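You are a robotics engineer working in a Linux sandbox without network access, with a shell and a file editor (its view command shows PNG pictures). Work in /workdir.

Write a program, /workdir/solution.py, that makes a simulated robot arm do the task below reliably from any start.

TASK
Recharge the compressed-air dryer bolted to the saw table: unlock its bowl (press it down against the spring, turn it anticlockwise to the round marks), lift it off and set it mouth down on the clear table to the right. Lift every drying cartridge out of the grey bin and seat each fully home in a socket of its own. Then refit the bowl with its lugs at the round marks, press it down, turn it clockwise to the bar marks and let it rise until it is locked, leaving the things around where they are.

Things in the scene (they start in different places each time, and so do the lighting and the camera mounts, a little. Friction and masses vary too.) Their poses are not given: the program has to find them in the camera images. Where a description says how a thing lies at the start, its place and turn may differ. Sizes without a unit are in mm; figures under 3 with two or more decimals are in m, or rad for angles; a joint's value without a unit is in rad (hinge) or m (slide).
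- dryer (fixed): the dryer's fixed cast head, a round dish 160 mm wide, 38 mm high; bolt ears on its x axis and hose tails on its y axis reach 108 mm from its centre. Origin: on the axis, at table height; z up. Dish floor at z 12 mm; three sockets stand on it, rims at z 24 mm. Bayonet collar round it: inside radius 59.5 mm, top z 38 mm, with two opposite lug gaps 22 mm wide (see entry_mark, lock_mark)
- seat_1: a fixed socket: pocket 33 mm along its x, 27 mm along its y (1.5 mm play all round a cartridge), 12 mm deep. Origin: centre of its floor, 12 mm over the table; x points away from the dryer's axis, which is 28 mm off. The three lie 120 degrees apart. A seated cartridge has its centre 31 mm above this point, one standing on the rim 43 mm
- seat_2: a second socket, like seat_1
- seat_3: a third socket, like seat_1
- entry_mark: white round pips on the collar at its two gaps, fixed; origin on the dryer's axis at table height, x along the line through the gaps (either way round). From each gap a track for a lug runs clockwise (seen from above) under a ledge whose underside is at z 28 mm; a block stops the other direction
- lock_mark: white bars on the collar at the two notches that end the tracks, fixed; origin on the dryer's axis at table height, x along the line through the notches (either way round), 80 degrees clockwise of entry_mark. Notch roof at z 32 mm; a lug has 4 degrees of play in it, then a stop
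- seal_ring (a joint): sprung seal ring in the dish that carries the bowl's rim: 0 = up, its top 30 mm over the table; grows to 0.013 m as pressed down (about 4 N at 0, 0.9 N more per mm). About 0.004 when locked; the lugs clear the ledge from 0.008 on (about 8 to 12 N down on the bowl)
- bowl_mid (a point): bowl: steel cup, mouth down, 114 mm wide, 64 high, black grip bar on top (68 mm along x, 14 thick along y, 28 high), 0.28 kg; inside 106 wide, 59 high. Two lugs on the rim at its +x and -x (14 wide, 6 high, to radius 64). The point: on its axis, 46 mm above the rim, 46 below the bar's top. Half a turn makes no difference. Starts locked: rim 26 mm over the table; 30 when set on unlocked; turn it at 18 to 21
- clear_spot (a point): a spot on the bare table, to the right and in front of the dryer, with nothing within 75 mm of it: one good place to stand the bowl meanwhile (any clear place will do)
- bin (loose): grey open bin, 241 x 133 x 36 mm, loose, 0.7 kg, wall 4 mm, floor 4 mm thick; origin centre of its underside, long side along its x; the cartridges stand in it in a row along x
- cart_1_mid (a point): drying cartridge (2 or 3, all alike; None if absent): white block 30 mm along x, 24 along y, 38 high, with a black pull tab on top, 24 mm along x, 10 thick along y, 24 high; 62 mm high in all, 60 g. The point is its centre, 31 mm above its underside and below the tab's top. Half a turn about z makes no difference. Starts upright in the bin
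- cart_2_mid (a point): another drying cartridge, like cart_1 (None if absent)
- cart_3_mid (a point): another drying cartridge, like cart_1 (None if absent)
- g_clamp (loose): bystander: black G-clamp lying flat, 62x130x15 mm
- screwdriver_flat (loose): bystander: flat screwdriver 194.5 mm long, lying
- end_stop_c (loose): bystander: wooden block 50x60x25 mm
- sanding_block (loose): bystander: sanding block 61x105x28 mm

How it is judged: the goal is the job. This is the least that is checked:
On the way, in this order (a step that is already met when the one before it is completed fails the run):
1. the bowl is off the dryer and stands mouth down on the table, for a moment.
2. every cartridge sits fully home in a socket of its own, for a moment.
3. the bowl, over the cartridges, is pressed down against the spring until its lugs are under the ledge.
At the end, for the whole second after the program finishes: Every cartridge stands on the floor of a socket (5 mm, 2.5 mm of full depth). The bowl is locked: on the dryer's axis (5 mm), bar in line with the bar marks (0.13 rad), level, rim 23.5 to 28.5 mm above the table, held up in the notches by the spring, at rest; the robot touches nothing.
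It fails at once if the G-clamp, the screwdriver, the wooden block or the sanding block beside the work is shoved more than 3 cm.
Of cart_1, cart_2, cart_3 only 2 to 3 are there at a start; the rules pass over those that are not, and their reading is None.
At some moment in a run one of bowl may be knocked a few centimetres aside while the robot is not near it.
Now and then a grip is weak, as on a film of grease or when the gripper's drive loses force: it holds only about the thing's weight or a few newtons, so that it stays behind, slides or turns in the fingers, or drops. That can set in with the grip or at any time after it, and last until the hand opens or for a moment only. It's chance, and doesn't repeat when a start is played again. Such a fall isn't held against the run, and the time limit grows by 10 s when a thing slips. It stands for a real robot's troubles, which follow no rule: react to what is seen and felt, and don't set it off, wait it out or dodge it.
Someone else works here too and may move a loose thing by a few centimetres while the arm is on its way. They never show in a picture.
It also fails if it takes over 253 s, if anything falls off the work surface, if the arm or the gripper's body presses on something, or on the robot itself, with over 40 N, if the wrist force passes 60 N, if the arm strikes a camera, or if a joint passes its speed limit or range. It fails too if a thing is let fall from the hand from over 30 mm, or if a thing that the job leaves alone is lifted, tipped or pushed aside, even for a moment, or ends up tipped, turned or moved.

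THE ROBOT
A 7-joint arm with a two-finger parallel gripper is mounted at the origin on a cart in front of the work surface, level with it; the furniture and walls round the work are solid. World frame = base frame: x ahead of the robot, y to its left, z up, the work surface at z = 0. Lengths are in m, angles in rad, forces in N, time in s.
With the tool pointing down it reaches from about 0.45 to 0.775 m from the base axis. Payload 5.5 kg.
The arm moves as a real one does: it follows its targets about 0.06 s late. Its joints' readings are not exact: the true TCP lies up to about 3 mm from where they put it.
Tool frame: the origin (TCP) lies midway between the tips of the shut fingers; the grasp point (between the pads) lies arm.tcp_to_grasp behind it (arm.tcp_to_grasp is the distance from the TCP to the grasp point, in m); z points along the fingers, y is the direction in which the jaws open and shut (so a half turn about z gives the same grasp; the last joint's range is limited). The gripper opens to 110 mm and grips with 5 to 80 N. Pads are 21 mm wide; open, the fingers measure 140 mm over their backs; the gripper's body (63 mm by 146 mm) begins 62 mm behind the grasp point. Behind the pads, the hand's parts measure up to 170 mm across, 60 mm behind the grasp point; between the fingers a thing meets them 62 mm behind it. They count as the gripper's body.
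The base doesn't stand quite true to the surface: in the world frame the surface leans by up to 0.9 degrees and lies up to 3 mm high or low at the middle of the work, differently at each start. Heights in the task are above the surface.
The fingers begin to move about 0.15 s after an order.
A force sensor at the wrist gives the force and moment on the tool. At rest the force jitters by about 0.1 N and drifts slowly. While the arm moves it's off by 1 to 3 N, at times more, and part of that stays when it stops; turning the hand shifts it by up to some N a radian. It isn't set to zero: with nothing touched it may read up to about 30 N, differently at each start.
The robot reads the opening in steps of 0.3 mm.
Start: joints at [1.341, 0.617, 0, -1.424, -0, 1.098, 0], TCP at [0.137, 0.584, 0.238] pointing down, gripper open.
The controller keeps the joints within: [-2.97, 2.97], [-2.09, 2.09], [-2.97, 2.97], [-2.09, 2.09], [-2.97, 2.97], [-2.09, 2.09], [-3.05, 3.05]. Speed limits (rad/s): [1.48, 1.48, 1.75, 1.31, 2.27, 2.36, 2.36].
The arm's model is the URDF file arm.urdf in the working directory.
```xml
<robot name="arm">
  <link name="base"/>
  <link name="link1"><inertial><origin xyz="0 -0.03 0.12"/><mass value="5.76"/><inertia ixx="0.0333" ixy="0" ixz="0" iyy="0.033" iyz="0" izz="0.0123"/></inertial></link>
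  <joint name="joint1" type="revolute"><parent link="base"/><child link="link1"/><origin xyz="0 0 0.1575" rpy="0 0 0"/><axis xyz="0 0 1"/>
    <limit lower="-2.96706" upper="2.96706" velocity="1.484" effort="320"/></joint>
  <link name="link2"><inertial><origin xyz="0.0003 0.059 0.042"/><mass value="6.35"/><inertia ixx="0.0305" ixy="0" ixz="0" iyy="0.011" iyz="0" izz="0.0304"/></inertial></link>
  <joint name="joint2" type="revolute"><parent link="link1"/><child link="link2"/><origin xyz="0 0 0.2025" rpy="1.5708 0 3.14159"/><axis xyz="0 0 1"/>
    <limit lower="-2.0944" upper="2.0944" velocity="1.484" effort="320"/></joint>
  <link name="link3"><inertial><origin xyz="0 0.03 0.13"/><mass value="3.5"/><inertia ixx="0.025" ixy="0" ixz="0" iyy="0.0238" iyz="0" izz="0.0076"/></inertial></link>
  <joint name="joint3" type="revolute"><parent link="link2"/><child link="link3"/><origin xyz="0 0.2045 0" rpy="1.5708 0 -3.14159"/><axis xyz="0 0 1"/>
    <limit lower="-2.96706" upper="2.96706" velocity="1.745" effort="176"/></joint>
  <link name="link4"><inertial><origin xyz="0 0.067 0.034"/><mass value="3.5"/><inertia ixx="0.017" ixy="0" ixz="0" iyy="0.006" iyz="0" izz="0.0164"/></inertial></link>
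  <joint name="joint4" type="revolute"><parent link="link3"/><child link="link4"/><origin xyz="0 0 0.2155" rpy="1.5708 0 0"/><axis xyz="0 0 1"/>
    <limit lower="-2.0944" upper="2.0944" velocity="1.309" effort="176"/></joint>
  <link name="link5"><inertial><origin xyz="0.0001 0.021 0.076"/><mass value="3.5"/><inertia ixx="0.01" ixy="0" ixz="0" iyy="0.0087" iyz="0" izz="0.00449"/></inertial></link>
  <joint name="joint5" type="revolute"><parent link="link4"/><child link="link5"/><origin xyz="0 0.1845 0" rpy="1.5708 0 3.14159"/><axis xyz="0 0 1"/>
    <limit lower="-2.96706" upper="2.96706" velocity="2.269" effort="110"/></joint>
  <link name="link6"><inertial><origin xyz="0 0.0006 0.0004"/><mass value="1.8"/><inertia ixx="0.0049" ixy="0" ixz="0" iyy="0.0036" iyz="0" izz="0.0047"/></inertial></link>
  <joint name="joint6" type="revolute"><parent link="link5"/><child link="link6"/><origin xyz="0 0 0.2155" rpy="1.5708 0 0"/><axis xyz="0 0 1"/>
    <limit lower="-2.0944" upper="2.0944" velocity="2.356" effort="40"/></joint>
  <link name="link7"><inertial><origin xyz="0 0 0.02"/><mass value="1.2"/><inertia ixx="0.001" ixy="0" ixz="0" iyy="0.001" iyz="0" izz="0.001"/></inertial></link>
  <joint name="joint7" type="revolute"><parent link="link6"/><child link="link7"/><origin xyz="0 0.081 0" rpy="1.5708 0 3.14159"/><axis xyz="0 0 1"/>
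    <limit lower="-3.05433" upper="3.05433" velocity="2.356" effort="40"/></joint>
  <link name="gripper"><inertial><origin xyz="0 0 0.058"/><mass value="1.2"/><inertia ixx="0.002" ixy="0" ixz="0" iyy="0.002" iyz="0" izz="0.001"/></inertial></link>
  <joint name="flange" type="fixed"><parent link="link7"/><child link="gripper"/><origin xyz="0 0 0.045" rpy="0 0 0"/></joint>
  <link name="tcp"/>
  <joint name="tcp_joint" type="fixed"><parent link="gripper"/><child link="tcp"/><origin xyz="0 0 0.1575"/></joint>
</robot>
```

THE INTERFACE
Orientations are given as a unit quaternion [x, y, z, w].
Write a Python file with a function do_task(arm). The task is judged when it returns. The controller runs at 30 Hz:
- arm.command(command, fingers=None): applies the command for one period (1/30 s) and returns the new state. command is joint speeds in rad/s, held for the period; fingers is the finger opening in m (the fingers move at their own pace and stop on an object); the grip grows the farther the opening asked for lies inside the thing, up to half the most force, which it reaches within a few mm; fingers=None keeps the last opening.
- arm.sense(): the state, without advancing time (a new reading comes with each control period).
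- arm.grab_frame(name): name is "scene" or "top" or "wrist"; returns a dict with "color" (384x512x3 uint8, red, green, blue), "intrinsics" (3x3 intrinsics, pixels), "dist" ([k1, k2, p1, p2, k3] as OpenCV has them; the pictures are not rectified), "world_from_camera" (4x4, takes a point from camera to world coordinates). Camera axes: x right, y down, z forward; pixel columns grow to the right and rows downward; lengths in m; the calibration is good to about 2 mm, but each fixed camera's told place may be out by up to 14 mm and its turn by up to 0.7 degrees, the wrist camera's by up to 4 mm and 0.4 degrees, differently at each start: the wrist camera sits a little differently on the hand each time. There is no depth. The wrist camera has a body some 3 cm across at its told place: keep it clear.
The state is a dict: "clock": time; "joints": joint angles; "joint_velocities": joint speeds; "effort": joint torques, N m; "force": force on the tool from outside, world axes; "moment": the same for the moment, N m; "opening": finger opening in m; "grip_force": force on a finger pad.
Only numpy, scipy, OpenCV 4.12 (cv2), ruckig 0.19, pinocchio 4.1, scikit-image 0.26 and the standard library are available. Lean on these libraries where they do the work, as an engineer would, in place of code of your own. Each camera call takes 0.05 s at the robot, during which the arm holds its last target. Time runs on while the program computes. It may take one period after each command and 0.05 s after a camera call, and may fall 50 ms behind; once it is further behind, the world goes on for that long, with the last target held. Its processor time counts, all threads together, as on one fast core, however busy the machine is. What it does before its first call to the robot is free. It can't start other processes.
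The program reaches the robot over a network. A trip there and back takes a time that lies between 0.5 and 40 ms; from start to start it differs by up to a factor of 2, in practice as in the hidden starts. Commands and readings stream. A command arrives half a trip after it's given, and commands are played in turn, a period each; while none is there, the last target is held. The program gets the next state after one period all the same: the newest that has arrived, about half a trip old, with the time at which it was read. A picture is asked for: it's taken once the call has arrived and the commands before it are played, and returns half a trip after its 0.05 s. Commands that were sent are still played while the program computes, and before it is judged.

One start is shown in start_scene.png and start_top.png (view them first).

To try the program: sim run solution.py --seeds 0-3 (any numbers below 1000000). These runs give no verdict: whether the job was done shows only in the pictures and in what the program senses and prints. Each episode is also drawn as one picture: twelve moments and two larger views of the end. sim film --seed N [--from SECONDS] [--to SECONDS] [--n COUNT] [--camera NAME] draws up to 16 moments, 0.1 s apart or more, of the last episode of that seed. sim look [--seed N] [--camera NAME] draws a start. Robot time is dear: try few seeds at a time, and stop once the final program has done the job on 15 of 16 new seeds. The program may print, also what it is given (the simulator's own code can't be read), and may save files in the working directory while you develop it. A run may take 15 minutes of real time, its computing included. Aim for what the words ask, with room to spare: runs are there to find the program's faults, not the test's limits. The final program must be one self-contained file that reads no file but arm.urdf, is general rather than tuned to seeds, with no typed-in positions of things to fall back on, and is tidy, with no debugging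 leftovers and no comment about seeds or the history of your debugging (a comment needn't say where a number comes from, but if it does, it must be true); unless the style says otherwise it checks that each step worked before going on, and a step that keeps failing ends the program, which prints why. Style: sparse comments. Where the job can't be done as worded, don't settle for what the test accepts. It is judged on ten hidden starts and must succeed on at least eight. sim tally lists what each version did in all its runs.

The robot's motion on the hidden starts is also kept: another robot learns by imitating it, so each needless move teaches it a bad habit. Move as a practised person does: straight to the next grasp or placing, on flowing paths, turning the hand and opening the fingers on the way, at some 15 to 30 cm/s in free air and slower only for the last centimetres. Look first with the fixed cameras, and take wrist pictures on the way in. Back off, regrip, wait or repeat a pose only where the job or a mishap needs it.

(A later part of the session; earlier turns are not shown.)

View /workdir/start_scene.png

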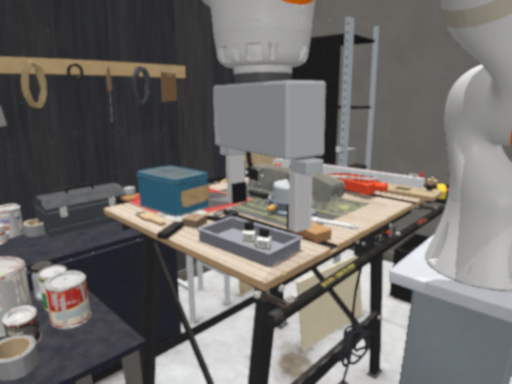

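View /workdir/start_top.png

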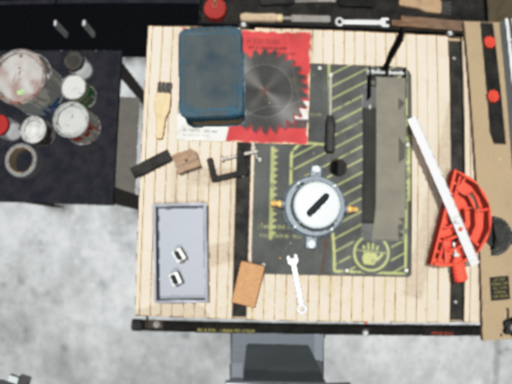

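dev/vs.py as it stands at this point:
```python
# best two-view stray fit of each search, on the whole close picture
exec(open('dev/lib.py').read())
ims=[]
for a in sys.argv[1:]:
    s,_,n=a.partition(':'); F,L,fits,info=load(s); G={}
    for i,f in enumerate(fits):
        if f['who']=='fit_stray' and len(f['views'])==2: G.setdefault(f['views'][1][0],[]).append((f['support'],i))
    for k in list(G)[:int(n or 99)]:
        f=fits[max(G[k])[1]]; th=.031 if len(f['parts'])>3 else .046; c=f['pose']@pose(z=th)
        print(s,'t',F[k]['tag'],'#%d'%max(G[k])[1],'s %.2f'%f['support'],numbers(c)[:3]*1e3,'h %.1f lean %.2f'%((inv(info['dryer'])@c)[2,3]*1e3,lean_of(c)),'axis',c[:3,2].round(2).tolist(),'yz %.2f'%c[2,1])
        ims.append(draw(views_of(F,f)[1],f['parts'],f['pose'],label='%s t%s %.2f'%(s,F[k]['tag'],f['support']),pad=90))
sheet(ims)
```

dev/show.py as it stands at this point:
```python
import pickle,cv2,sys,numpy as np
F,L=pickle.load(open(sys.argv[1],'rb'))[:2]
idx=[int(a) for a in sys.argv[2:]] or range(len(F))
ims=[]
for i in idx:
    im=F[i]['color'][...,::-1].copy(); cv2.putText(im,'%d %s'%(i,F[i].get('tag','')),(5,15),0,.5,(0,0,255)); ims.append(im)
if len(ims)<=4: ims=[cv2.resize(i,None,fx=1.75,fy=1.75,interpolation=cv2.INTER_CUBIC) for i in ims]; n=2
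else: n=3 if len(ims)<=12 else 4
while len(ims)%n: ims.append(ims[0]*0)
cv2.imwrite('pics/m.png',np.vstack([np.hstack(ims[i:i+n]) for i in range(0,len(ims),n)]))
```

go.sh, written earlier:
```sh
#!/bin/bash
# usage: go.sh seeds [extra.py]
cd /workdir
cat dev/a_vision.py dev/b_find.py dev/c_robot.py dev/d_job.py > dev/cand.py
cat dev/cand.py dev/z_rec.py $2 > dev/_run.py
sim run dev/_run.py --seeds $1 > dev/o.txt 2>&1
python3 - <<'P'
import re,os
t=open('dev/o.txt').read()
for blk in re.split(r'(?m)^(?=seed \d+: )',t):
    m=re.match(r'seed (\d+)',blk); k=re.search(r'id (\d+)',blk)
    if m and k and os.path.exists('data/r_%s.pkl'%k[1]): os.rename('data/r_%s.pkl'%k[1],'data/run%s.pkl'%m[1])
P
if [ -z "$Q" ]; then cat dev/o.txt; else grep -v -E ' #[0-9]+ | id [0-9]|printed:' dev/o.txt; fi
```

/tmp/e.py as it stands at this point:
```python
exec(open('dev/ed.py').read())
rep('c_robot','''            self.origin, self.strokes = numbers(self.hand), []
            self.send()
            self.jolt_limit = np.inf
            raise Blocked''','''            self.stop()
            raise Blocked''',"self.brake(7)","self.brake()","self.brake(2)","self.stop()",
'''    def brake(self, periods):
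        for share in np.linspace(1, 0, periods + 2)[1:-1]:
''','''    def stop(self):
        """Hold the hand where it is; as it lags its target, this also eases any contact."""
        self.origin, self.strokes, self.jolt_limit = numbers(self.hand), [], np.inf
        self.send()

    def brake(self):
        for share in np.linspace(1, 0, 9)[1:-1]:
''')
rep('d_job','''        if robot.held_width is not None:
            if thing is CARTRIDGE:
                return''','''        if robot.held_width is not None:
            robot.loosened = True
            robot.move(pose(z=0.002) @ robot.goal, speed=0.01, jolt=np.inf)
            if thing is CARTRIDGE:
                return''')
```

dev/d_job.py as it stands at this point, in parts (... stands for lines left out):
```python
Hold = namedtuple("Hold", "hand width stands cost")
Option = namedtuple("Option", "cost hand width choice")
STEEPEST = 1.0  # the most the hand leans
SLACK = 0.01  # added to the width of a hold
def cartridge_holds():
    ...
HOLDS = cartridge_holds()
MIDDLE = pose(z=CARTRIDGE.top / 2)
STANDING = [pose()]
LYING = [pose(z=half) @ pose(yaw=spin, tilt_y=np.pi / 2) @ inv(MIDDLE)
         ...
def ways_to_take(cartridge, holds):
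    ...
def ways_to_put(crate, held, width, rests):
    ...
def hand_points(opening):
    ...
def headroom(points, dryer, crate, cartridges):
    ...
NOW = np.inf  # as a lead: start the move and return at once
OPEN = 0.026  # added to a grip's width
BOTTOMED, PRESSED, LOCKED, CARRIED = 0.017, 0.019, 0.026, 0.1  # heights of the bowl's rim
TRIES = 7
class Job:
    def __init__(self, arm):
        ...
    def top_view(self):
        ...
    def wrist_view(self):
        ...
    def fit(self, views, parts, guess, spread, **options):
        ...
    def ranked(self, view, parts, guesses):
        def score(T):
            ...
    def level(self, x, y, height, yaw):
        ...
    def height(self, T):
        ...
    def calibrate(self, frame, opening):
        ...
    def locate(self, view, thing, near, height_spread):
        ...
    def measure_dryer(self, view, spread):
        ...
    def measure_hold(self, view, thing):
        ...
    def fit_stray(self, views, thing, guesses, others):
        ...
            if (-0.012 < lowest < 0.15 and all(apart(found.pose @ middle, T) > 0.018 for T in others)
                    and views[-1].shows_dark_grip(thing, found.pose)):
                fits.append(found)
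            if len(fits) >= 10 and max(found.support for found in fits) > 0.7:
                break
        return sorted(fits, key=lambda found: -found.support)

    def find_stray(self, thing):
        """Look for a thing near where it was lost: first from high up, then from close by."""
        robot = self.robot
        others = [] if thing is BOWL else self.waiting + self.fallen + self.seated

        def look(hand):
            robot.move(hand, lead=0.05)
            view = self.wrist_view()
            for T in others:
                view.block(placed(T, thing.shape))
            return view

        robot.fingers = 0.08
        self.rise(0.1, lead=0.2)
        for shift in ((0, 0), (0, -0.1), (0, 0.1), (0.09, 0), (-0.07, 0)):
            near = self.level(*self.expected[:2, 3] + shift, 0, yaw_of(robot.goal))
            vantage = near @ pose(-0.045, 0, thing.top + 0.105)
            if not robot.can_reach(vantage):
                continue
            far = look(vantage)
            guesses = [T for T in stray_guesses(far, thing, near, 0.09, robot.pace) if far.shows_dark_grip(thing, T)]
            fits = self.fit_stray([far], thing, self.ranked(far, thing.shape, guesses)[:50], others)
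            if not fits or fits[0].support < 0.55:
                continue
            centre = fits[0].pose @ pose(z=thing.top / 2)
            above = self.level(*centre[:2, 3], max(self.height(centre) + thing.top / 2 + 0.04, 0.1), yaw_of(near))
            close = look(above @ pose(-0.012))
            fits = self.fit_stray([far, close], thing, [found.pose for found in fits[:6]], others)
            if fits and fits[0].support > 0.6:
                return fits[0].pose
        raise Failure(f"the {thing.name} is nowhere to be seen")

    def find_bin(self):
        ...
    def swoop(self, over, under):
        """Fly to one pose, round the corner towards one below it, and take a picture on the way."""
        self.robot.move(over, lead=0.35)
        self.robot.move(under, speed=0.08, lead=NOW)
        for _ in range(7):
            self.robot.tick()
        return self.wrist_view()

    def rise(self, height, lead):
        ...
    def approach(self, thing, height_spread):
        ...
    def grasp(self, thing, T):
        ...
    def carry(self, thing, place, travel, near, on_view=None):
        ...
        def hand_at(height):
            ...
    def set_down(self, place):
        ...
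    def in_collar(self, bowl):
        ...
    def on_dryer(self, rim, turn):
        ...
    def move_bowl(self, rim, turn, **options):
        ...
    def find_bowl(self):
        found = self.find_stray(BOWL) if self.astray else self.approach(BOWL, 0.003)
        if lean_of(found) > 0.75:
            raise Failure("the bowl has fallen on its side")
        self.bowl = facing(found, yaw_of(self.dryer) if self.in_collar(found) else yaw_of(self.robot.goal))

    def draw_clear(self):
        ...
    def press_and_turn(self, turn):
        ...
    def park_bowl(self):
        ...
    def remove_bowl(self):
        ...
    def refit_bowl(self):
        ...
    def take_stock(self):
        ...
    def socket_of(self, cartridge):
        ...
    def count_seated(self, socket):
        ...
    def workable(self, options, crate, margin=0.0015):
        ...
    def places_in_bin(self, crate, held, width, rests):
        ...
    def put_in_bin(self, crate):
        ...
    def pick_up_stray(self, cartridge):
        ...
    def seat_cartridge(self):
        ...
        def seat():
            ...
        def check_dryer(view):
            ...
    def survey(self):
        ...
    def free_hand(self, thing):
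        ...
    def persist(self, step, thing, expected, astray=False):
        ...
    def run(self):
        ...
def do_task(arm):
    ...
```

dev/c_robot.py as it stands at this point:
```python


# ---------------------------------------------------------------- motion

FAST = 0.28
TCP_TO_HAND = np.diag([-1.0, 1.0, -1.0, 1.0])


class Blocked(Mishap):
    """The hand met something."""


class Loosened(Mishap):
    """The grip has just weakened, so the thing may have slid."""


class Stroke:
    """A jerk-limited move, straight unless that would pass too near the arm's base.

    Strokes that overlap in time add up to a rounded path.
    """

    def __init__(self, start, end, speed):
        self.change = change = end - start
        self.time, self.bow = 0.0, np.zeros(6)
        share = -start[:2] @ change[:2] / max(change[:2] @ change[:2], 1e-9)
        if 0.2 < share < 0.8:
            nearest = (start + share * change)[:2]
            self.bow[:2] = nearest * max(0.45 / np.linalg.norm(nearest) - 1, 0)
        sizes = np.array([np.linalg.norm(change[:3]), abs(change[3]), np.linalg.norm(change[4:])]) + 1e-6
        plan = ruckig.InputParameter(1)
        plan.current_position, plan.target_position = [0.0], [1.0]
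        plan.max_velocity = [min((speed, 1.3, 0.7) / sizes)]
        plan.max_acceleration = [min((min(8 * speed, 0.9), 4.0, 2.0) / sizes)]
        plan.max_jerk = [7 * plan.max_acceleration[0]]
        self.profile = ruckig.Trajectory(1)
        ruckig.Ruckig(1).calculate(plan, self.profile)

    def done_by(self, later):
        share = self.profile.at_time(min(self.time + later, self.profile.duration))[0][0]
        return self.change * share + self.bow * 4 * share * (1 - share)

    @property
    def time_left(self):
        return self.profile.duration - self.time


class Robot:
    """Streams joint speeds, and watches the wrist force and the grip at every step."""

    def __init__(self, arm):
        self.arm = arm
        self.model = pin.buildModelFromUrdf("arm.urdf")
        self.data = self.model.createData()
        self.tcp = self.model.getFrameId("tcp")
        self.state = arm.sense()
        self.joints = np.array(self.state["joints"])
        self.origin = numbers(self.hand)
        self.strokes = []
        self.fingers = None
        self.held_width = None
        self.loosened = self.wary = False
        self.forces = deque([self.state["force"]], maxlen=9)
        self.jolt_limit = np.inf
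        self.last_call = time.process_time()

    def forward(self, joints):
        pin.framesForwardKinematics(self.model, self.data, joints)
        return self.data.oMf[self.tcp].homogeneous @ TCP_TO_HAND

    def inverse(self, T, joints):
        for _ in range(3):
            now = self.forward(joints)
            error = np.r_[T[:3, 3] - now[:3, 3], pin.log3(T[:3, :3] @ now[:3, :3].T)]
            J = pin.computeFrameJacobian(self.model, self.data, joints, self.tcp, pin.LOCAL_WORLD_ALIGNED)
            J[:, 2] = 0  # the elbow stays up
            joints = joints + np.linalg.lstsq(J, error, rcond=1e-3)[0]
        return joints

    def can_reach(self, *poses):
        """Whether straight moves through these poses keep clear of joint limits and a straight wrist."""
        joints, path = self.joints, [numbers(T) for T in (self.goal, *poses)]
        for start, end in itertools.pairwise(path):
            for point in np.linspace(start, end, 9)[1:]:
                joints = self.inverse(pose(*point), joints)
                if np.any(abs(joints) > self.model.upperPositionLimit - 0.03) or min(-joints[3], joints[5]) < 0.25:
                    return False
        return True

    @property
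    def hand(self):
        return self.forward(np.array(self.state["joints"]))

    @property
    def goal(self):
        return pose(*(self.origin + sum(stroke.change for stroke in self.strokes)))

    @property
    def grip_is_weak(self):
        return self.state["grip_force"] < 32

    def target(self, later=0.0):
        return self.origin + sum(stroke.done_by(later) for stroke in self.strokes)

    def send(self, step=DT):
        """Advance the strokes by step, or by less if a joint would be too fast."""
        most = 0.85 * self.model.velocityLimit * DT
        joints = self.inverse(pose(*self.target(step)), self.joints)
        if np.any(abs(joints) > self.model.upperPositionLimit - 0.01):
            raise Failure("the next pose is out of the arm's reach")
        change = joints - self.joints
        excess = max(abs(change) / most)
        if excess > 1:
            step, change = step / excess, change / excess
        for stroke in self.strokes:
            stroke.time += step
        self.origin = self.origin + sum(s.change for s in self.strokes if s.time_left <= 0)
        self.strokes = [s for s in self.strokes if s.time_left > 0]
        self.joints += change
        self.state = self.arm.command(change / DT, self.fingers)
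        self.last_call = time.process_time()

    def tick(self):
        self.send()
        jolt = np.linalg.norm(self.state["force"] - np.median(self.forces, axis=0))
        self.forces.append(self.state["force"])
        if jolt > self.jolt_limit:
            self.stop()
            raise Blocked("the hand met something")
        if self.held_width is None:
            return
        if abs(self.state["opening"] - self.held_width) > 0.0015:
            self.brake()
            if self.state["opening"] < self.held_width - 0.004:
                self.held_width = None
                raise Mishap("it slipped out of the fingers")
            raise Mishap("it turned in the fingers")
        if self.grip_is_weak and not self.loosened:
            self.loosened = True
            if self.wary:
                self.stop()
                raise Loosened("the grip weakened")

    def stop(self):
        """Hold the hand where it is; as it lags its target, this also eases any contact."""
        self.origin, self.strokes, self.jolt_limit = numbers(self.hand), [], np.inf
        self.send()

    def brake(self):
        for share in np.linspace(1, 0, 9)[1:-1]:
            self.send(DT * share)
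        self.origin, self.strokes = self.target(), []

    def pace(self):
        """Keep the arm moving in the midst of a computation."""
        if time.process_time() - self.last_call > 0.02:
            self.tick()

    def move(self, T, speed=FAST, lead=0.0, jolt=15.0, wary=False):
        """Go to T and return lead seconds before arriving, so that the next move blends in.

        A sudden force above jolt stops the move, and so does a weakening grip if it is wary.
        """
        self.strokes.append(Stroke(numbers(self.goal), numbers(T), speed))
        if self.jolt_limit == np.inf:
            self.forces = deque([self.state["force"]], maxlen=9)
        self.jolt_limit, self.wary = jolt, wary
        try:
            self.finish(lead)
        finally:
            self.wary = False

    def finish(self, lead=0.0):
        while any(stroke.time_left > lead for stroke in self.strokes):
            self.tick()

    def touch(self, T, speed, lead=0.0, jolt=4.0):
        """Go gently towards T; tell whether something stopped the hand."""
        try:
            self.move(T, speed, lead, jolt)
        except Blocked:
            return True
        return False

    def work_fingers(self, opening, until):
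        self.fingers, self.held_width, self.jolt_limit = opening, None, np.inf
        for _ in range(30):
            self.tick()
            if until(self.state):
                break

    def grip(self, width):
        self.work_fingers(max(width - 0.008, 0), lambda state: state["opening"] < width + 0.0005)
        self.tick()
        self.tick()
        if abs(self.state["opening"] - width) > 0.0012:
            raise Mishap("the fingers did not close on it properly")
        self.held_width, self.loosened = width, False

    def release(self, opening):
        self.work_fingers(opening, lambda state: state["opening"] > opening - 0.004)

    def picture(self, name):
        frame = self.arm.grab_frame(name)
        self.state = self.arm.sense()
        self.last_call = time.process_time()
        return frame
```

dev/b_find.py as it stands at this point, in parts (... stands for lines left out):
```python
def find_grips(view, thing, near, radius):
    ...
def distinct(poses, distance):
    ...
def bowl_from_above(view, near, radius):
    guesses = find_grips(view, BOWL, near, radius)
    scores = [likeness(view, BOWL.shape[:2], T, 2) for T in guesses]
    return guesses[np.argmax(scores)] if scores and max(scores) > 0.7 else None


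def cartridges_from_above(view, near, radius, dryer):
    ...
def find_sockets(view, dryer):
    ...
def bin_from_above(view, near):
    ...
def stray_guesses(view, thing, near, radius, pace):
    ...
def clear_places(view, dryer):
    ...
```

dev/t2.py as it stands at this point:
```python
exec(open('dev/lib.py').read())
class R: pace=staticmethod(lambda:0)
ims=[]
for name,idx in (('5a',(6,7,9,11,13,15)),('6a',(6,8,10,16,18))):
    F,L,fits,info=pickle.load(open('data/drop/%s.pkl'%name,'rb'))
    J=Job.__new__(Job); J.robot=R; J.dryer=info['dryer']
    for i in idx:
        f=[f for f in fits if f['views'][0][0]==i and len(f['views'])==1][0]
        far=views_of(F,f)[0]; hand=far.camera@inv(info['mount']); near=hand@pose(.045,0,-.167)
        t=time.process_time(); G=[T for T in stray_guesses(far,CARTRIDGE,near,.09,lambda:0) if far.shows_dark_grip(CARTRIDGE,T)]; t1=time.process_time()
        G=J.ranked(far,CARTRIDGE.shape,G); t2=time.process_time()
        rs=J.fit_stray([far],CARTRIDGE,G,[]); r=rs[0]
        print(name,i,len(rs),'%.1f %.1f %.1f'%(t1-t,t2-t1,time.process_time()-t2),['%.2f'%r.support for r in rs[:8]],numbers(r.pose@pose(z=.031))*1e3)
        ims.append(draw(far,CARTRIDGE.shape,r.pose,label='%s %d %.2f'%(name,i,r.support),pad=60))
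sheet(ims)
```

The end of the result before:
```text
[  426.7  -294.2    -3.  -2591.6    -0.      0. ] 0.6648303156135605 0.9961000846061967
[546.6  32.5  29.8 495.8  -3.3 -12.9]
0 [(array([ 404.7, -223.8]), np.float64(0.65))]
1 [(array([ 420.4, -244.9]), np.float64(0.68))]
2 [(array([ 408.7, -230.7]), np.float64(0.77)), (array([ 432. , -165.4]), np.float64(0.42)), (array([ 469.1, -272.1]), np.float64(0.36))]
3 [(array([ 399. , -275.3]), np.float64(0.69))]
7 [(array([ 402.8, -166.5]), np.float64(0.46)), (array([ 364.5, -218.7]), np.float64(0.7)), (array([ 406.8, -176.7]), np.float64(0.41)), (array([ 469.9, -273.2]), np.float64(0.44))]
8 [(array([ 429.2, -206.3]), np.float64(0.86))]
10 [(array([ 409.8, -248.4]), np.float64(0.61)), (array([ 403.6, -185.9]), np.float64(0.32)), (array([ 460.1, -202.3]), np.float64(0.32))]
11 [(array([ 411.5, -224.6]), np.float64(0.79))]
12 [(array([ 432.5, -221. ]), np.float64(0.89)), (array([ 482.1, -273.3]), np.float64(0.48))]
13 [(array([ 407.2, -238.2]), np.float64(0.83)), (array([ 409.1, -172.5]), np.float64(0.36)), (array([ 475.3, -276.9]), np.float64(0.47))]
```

```bash
cd /workdir; cat > /tmp/e.py <<'E'
exec(open('dev/ed.py').read())
rep('d_job','''            robot.move(pose(z=0.002) @ robot.goal, speed=0.01, jolt=np.inf)
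''','''            robot.run_on(8)
''','''        for _ in range(7):
            self.robot.tick()
''','''        self.robot.run_on(7)
''')
rep('c_robot','''    def pace(self):''','''    def run_on(self, periods):
        for _ in range(periods):
            self.tick()

    def pace(self):''','''        self.tick()
        self.tick()
''','''        self.run_on(2)
''')
rep('b_find',"max(scores) > 0.7","max(scores) > 0.55")
E
python3 /tmp/e.py; Q=1 dev/go.sh 14-17 dev/x_dip.py
```

```text
seed 14: ran (151.99 s, 3.29 s of it while the program computed)
  peaks (forces smoothed over 0.04 s; joint_speed as a share of its limit): {'wrist_N': 18.31, 'joint_speed': 0.85}; upsets: ['bowl knocked at 19.4 s']
    9.5 INJECT dip at h=6
    10.1 s, bowl: it may have slid as it was set down
    17.0 INJECT dip at h=74
    17.6 s, cartridge: it slipped out of the fingers
    31.7 INJECT dip at h=8
    38.0 INJECT dip at h=33
    43.7 INJECT dip at h=67
    44.3 s, cartridge: it slipped out of the fingers
    53.2 INJECT dip at h=58
    53.8 s, cartridge: it slipped out of the fingers
    64.8 INJECT dip at h=68
    65.4 s, cartridge: it slipped out of the fingers
    91.3 s, cartridge: it slipped out of the fingers
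    113.1 INJECT dip at h=65
    113.7 s, cartridge: it slipped out of the fingers
    125.3 INJECT dip at h=65
    125.9 s, cartridge: it slipped out of the fingers
    Stopped: the cartridge is nowhere to be seen.
    end 150.6 weak: ['9.8-9.9 med 1', '17.3-17.6 med 0', '32.0-32.1 med 1', '38.2-38.3 med 0', '43.9-44.3 med 0', '53.5-53.8 med 0', '65.0-65.4 med 0', '90.4-91.3 med 2', '113.3-113.7 med 0', '125.5-125.9 med 0']
seed 15: ran (164.15 s, 3.29 s of it while the program computed)
  peaks (forces smoothed over 0.04 s; joint_speed as a share of its limit): {'wrist_N': 28.24, 'joint_speed': 0.85}; upsets: ['bowl knocked at 28.5 s']
    9.4 INJECT dip at h=28
    17.3 INJECT dip at h=73
    17.9 s, cartridge: it slipped out of the fingers
    33.1 INJECT dip at h=27
    39.9 INJECT dip at h=68
    40.5 s, cartridge: it slipped out of the fingers
    54.6 INJECT dip at h=18
    64.1 INJECT dip at h=30
    105.6 s, cartridge: it slipped out of the fingers
    137.6 INJECT dip at h=59
    138.2 s, cartridge: it slipped out of the fingers
    156.8 INJECT dip at h=35
    Done: 2 cartridges seated and the bowl locked.
    end 162.7 weak: ['9.6-9.6 med 2', '17.6-17.9 med 0', '33.4-33.5 med 8', '40.1-40.5 med 0', '54.8-54.9 med 0', '64.4-64.5 med 1', '104.7-105.6 med 3', '137.9-138.2 med 0', '157.0-157.1 med 0']
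seed 16: ran (48.36 s, 0.38 s of it while the program computed)
  peaks (forces smoothed over 0.04 s; joint_speed as a share of its limit): {'wrist_N': 28.42, 'joint_speed': 0.55}
    9.4 INJECT dip at h=31
    16.8 INJECT dip at h=54
    17.4 s, cartridge: it slipped out of the fingers
    34.3 INJECT dip at h=32
    41.1 INJECT dip at h=37
    Done: 2 cartridges seated and the bowl locked.
    end 47.0 weak: ['9.7-9.7 med 8', '15.5-15.6 med 6', '17.0-17.4 med 0', '34.5-34.6 med 0', '41.3-41.4 med 0']
seed 17: ran (76.12 s, 1.24 s of it while the program computed)
  peaks (forces smoothed over 0.04 s; joint_speed as a share of its limit): {'wrist_N': 26.06, 'joint_speed': 0.85}; upsets: ['bowl knocked at 19.4 s']
    9.3 INJECT dip at h=38
    18.1 INJECT dip at h=32
    23.9 INJECT dip at h=64
    24.5 s, cartridge: it slipped out of the fingers
    37.3 INJECT dip at h=54
    37.9 s, cartridge: it slipped out of the fingers
    61.3 INJECT dip at h=31
    68.8 INJECT dip at h=32
    Done: 2 cartridges seated and the bowl locked.
    end 74.8 weak: ['9.5-9.5 med 8', '18.4-18.5 med 0', '24.1-24.5 med 0', '37.5-37.9 med 0', '48.4-48.5 med 8', '61.5-61.6 med 0', '69.0-69.1 med 1']
seed 14 drawn, picture: /workdir/pics/film_58_14.png
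seed 15 drawn, picture: /workdir/pics/film_58_15.png
seed 16 drawn, picture: /workdir/pics/film_58_16.png
seed 17 drawn, picture: /workdir/pics/film_58_17.png
4 run
```

```bash
cd /workdir; cp data/run14.pkl data/drop/14d.pkl; cp data/run15.pkl data/drop/15d.pkl; python3 dev/vs.py 14 15 17; cp pics/m.png pics/m1.png; python3 dev/show.py data/run14.pkl $(python3 -c "
import pickle;F=pickle.load(open('data/run14.pkl','rb'))[0]
print(*[i for i,f in enumerate(F) if 125<float(f['tag'])][:9])");  sed -n '/^seed 14/,/^seed 15/p' dev/o.txt | awk '$1>125' | grep fit_stray | sort -t= -k2 -r | head -8 | cut -c1-170
```

View /workdir/pics/m1.png

View /workdir/pics/m.png

```text
14 t 21.4 #24 s 0.78 [549.7  31.7  39. ] h 39.5 lean 1.61 axis [0.98, -0.18, -0.04] yz -0.01
14 t 47.8 #56 s 0.88 [518.8  36.7  42.8] h 43.9 lean 0.02 axis [0.02, -0.0, 1.0] yz 0.00
14 t 57.1 #77 s 0.91 [559.  -10.1  41.4] h 41.3 lean 0.94 axis [0.19, -0.78, 0.59] yz 0.00
14 t 70.0 #99 s 0.83 [553.  260.6  16.4] h 19.4 lean 1.60 axis [0.85, -0.52, -0.03] yz 0.00
14 t 84.6 #126 s 0.87 [525.6 298.8  17. ] h 20.7 lean 1.64 axis [0.99, -0.11, -0.07] yz -0.01
14 t 95.6 #152 s 0.90 [525.6 298.8  16.9] h 20.6 lean 1.64 axis [0.99, -0.1, -0.07] yz -0.01
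14 t 117.5 #182 s 0.86 [560.   -7.8  40.1] h 40.1 lean 1.00 axis [0.29, -0.79, 0.54] yz -0.02
15 t 21.4 #25 s 0.81 [577.9  37.6  27.6] h 32.0 lean 1.54 axis [-0.84, -0.54, 0.04] yz 0.03
15 t 44.2 #54 s 0.83 [614.3  38.   31.3] h 35.6 lean 1.30 axis [0.52, -0.81, 0.27] yz 0.96
15 t 59.1 #78 s 0.91 [417.7 297.7  12.2] h 14.5 lean 1.61 axis [0.61, 0.79, -0.04] yz 1.00
15 t 69.2 #99 s 0.89 [417.8 298.9  12.9] h 15.2 lean 1.59 axis [0.61, 0.79, -0.02] yz 1.00
15 t 90.6 #213 s 0.51 [494.3 287.   15.5] h 17.7 lean 1.69 axis [0.99, -0.07, -0.11] yz 0.90
15 t 98.8 #283 s 0.93 [493.4 288.1  11.8] h 14.1 lean 1.64 axis [0.99, -0.12, -0.07] yz 1.00
15 t 120.2 #404 s 0.88 [493.9 289.9  11.9] h 14.1 lean 1.61 axis [0.99, -0.1, -0.04] yz 1.00
15 t 141.5 #432 s 0.87 [605.5  49.8  34.8] h 39.0 lean 0.02 axis [0.02, 0.01, 1.0] yz -0.00
17 t 28.1 #30 s 0.80 [603.8  23.4  36.4] h 35.9 lean 1.29 axis [0.59, -0.76, 0.27] yz 0.96
17 t 42.1 #55 s 0.87 [456.7 311.4  18.7] h 17.1 lean 1.66 axis [0.96, 0.27, -0.09] yz 1.00
    134.6 +0.03 #246 fit_stray f[38] s=0.44 d [  0.5   2.4   1.7  68.4  49.7 -56.7] -> [ 437.9  147.1   24.4 3105.2  -54.3   47.9]
    134.6 +0.03 #245 fit_stray f[38] s=0.40 d [  3.2   2.4  -8.5 100.   20.3  18.8] -> [ 429.1  145.8    1.1 3106.4  -33.4  -29.6]
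    129.4 +0.03 #195 fit_stray f[37] s=0.40 d [   3.8    3.2   -1.8  -14.   138.9 -153.6] -> [ 544.8  292.    26.5  208.7  822.  1305. ]
    144.5 +0.03 #355 fit_stray f[40] s=0.38 d [ -4.9  -8.4   7.1  22.7 -98.9  47.3] -> [ 595.4  253.1   30.9 3090.2   84.3  -68.3]
    136.3 +0.03 #271 fit_stray f[38] s=0.34 d [  11.5   18.1   -2.4   40.3  196.6 -179.1] -> [ 433.8  181.5   55.9  -74.4 2126.9  -72.9]
    137.4 +0.07 #290 fit_stray f[38] s=0.33 d [-12.7  11.4  -6.3 316.3  50.1 200.6] -> [ 553.5  180.3   57.9 -615.3 2065.5 -464.2]
    137.3 +0.03 #288 fit_stray f[38] s=0.33 d [   8.    17.5   -2.3  133.6  191.2 -119.6] -> [ 427.1  181.5   55.1  120.4 2125.    75.8]
    137.2 +0.07 #287 fit_stray f[38] s=0.33 d [   8.    17.5   -2.3  133.6  191.2 -119.6] -> [ 427.1  181.5   55.1  120.4 2125.    75.8]
```

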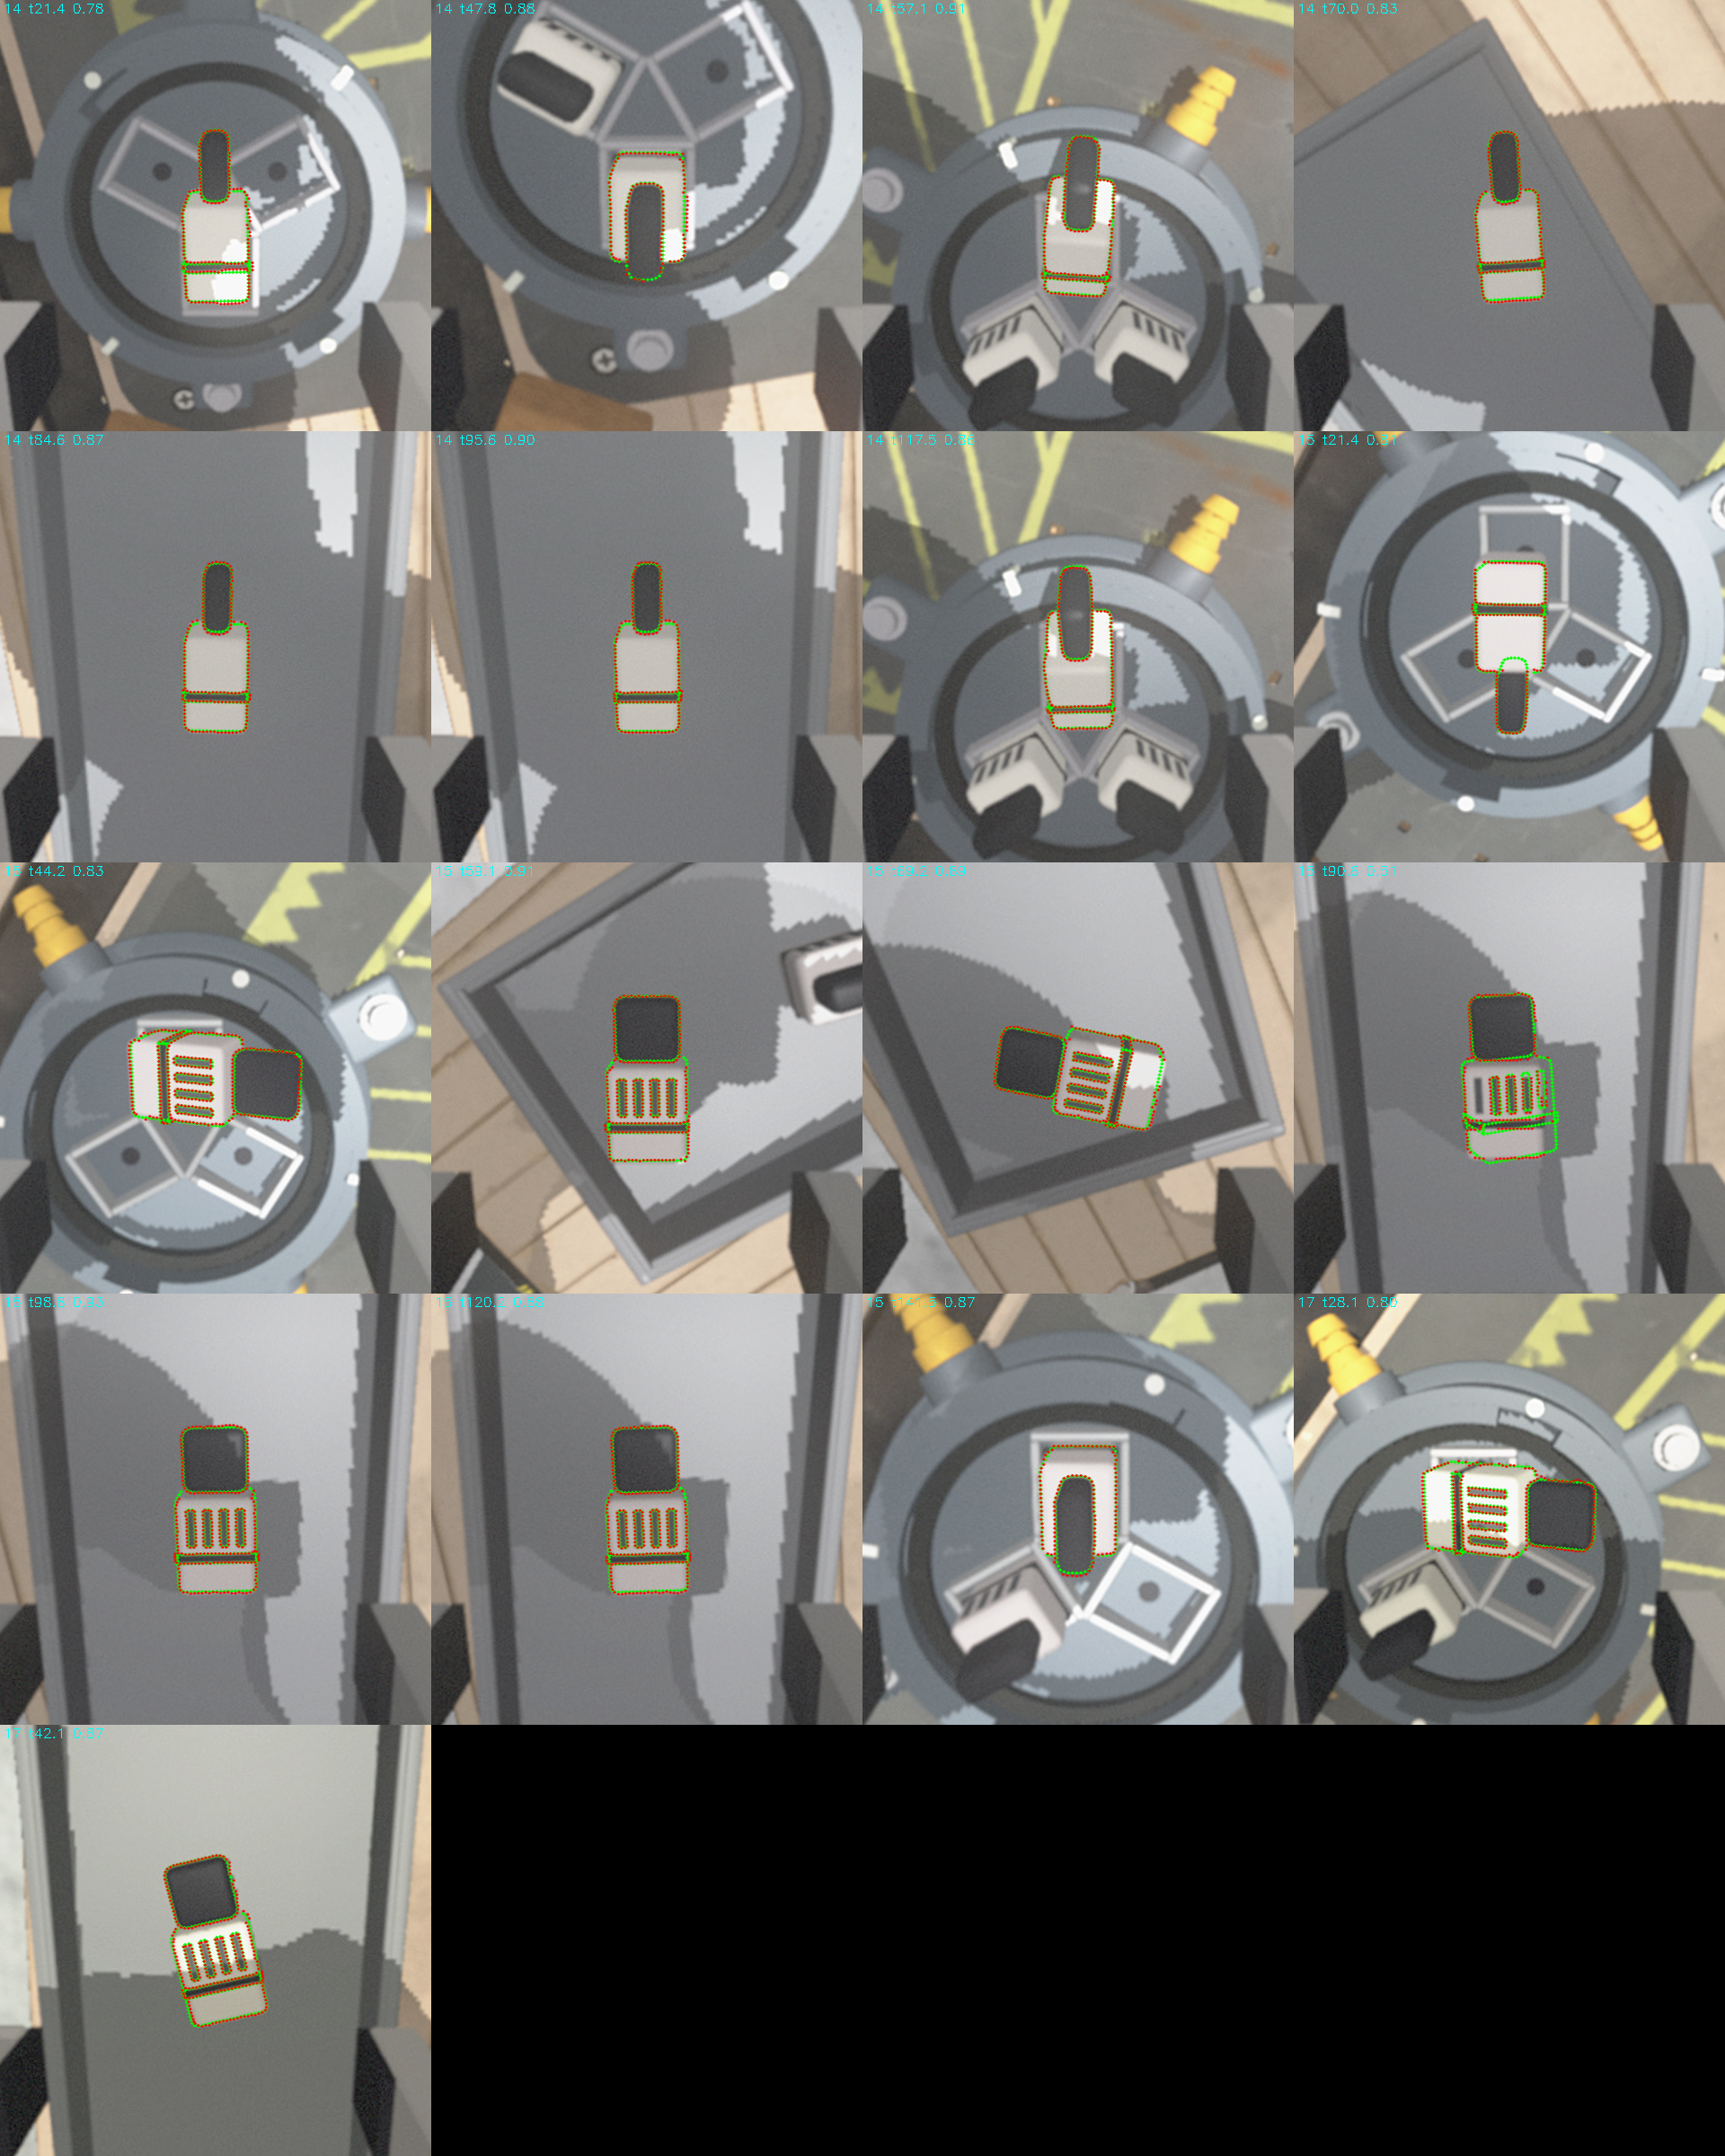

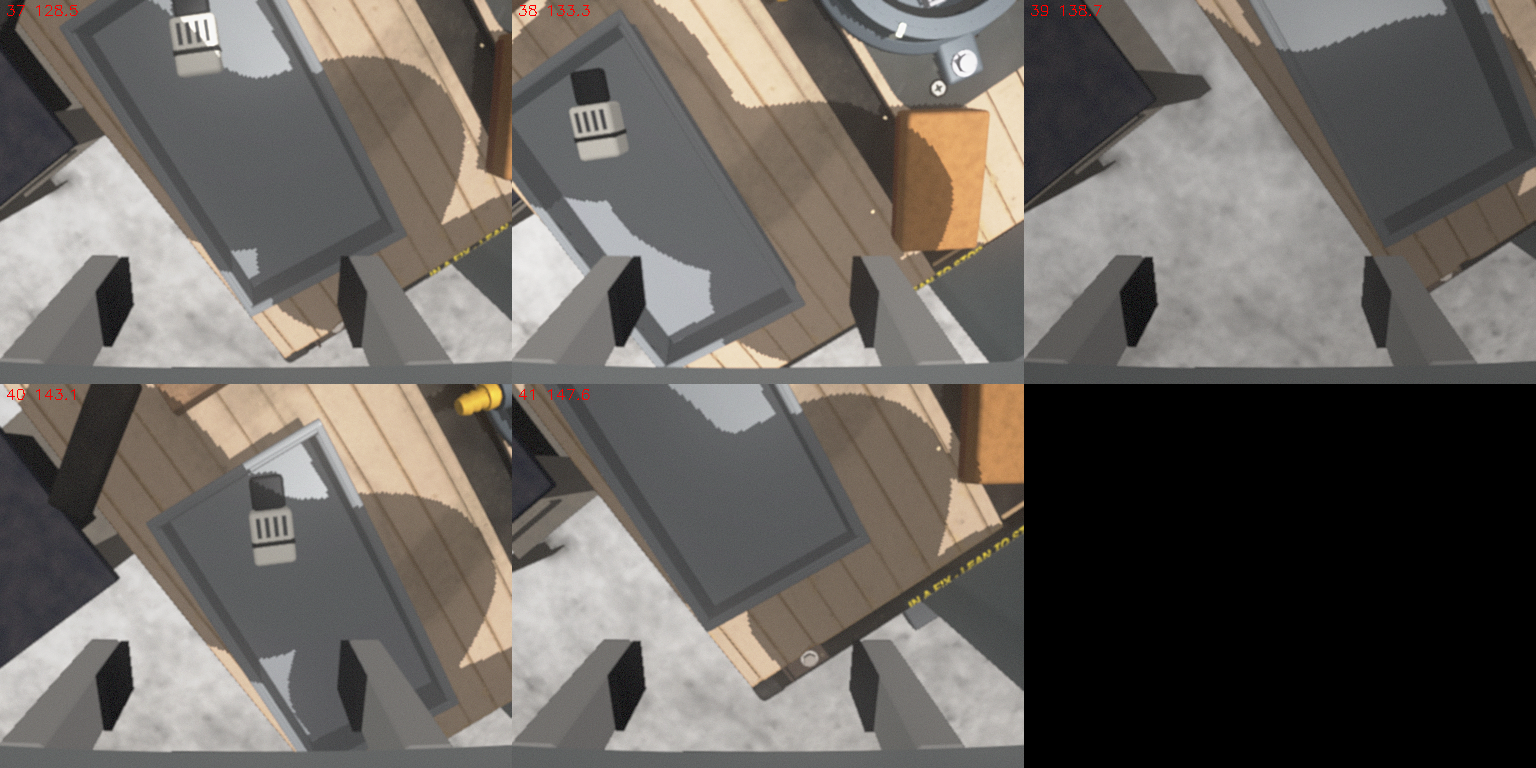

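```bash
cd /workdir; cat > dev/t2.py <<'E'
exec(open('dev/lib.py').read())
class R: pace=staticmethod(lambda:0)
ims=[]
for name in sys.argv[1:]:
    name,_,sel=name.partition(':')
    F,L,fits,info=pickle.load(open('data/drop/%s.pkl'%name,'rb'))
    J=Job.__new__(Job); J.robot=R; J.dryer=info['dryer']
    first={}
    for f in fits:
        if f['who'] in('fit_stray','find_stray') and len(f['views'])==1: first.setdefault(f['views'][0][0],f)
    for i,f in first.items():
        if sel and str(i) not in sel.split(','): continue
        far=views_of(F,f)[0]; hand=far.camera@inv(info['mount']); near=hand@pose(.045,0,-.167)
        t=time.process_time(); G0=stray_guesses(far,CARTRIDGE,near,.09,lambda:0); G=[T for T in G0 if far.shows_dark_grip(CARTRIDGE,T)]; t1=time.process_time()
        G=J.ranked(far,CARTRIDGE.shape,G)[:50]; t2=time.process_time()
        rs=J.fit_stray([far],CARTRIDGE,G,[]); r=(rs+[Fit(near,0)])[0]
        print(name,i,F[i]['tag'],len(G0),len(G),len(rs),'%.1f %.1f %.1f'%(t1-t,t2-t1,time.process_time()-t2),['%.2f'%r.support for r in rs[:4]],numbers(r.pose@pose(z=.031))*1e3)
        ims.append(cv2.resize(draw(far,CARTRIDGE.shape,r.pose,label='%s %d %.2f'%(name,i,r.support),pad=110),(320,320)))
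sheet(ims,6)
E
python3 dev/t2.py 14d:37,38,40 15d
```

View /workdir/pics/m.png

```text
14d 37 128.5 130 50 48 0.6 0.2 1.3 ['0.43', '0.40', '0.39', '0.30'] [ 575.5  282.5   23.1  348.   806.8 1316.2]
14d 38 133.3 137 50 47 0.7 0.3 1.3 ['0.36', '0.36', '0.36', '0.35'] [ 429.5  155.1   38.3   -2.4 2127.1  -19.1]
14d 40 143.1 138 50 49 0.4 0.2 1.4 ['0.37', '0.36', '0.35', '0.32'] [ 590.7  247.2   40.3 3082.7   87.9 -135.4]
15d 10 19.2 158 50 10 0.6 0.2 0.2 ['0.85', '0.81', '0.62', '0.60'] [  577.9    37.8    26.9 -2560.3   839.2 -1299.6]
15d 15 41.8 168 50 10 0.5 0.3 0.3 ['0.86', '0.86', '0.52', '0.47'] [ 614.1   37.9   31.7  561.5 1112.9  743. ]
15d 17 56.9 131 50 10 0.4 0.2 0.3 ['0.89', '0.88', '0.87', '0.62'] [  417.8   297.5    15.4  2479.1 -1308.2  1017.4]
15d 23 66.8 134 50 10 0.4 0.3 0.3 ['0.89', '0.89', '0.74', '0.74'] [  417.4   299.2    17.   2525.1 -1263.1  1022.9]
15d 25 81.1 135 50 46 0.4 0.3 1.3 ['0.66', '0.43', '0.42', '0.27'] [ 497.3  288.2   14.8 1487.3  162.3 1003.1]
15d 26 85.8 139 50 48 0.4 0.2 1.4 ['0.60', '0.53', '0.51', '0.47'] [ 494.8  284.2   15.9 1731.2  201.8 1634.8]
15d 28 92.0 141 50 31 0.5 0.3 1.4 ['0.33', '0.32', '0.29', '0.29'] [ 548.3  420.8   56.4 1118.7  113.5 -102.7]
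15d 29 96.3 133 50 10 0.4 0.3 0.2 ['0.96', '0.96', '0.96', '0.96'] [ 493.2  288.3   11.1 1462.   210.6 1635.8]
15d 31 107.7 136 50 46 0.4 0.2 1.6 ['0.31', '0.26', '0.25', '0.25'] [  566.5   363.5    33.8 -2285.1 -1107.9  -131. ]
15d 32 112.5 137 50 48 0.5 0.2 1.3 ['0.37', '0.32', '0.32', '0.32'] [ 512.5  269.3   36.3 1475.1  119.7   84.5]
15d 33 117.6 140 50 10 0.4 0.2 0.3 ['0.84', '0.60', '0.60', '0.60'] [ 494.   291.1   16.  1485.   189.4 1633.3]
15d 38 139.5 166 50 10 0.4 0.2 0.2 ['0.94', '0.91', '0.90', '0.81'] [605.6  49.6  34.4 584.8  -7.9  19.4]
```

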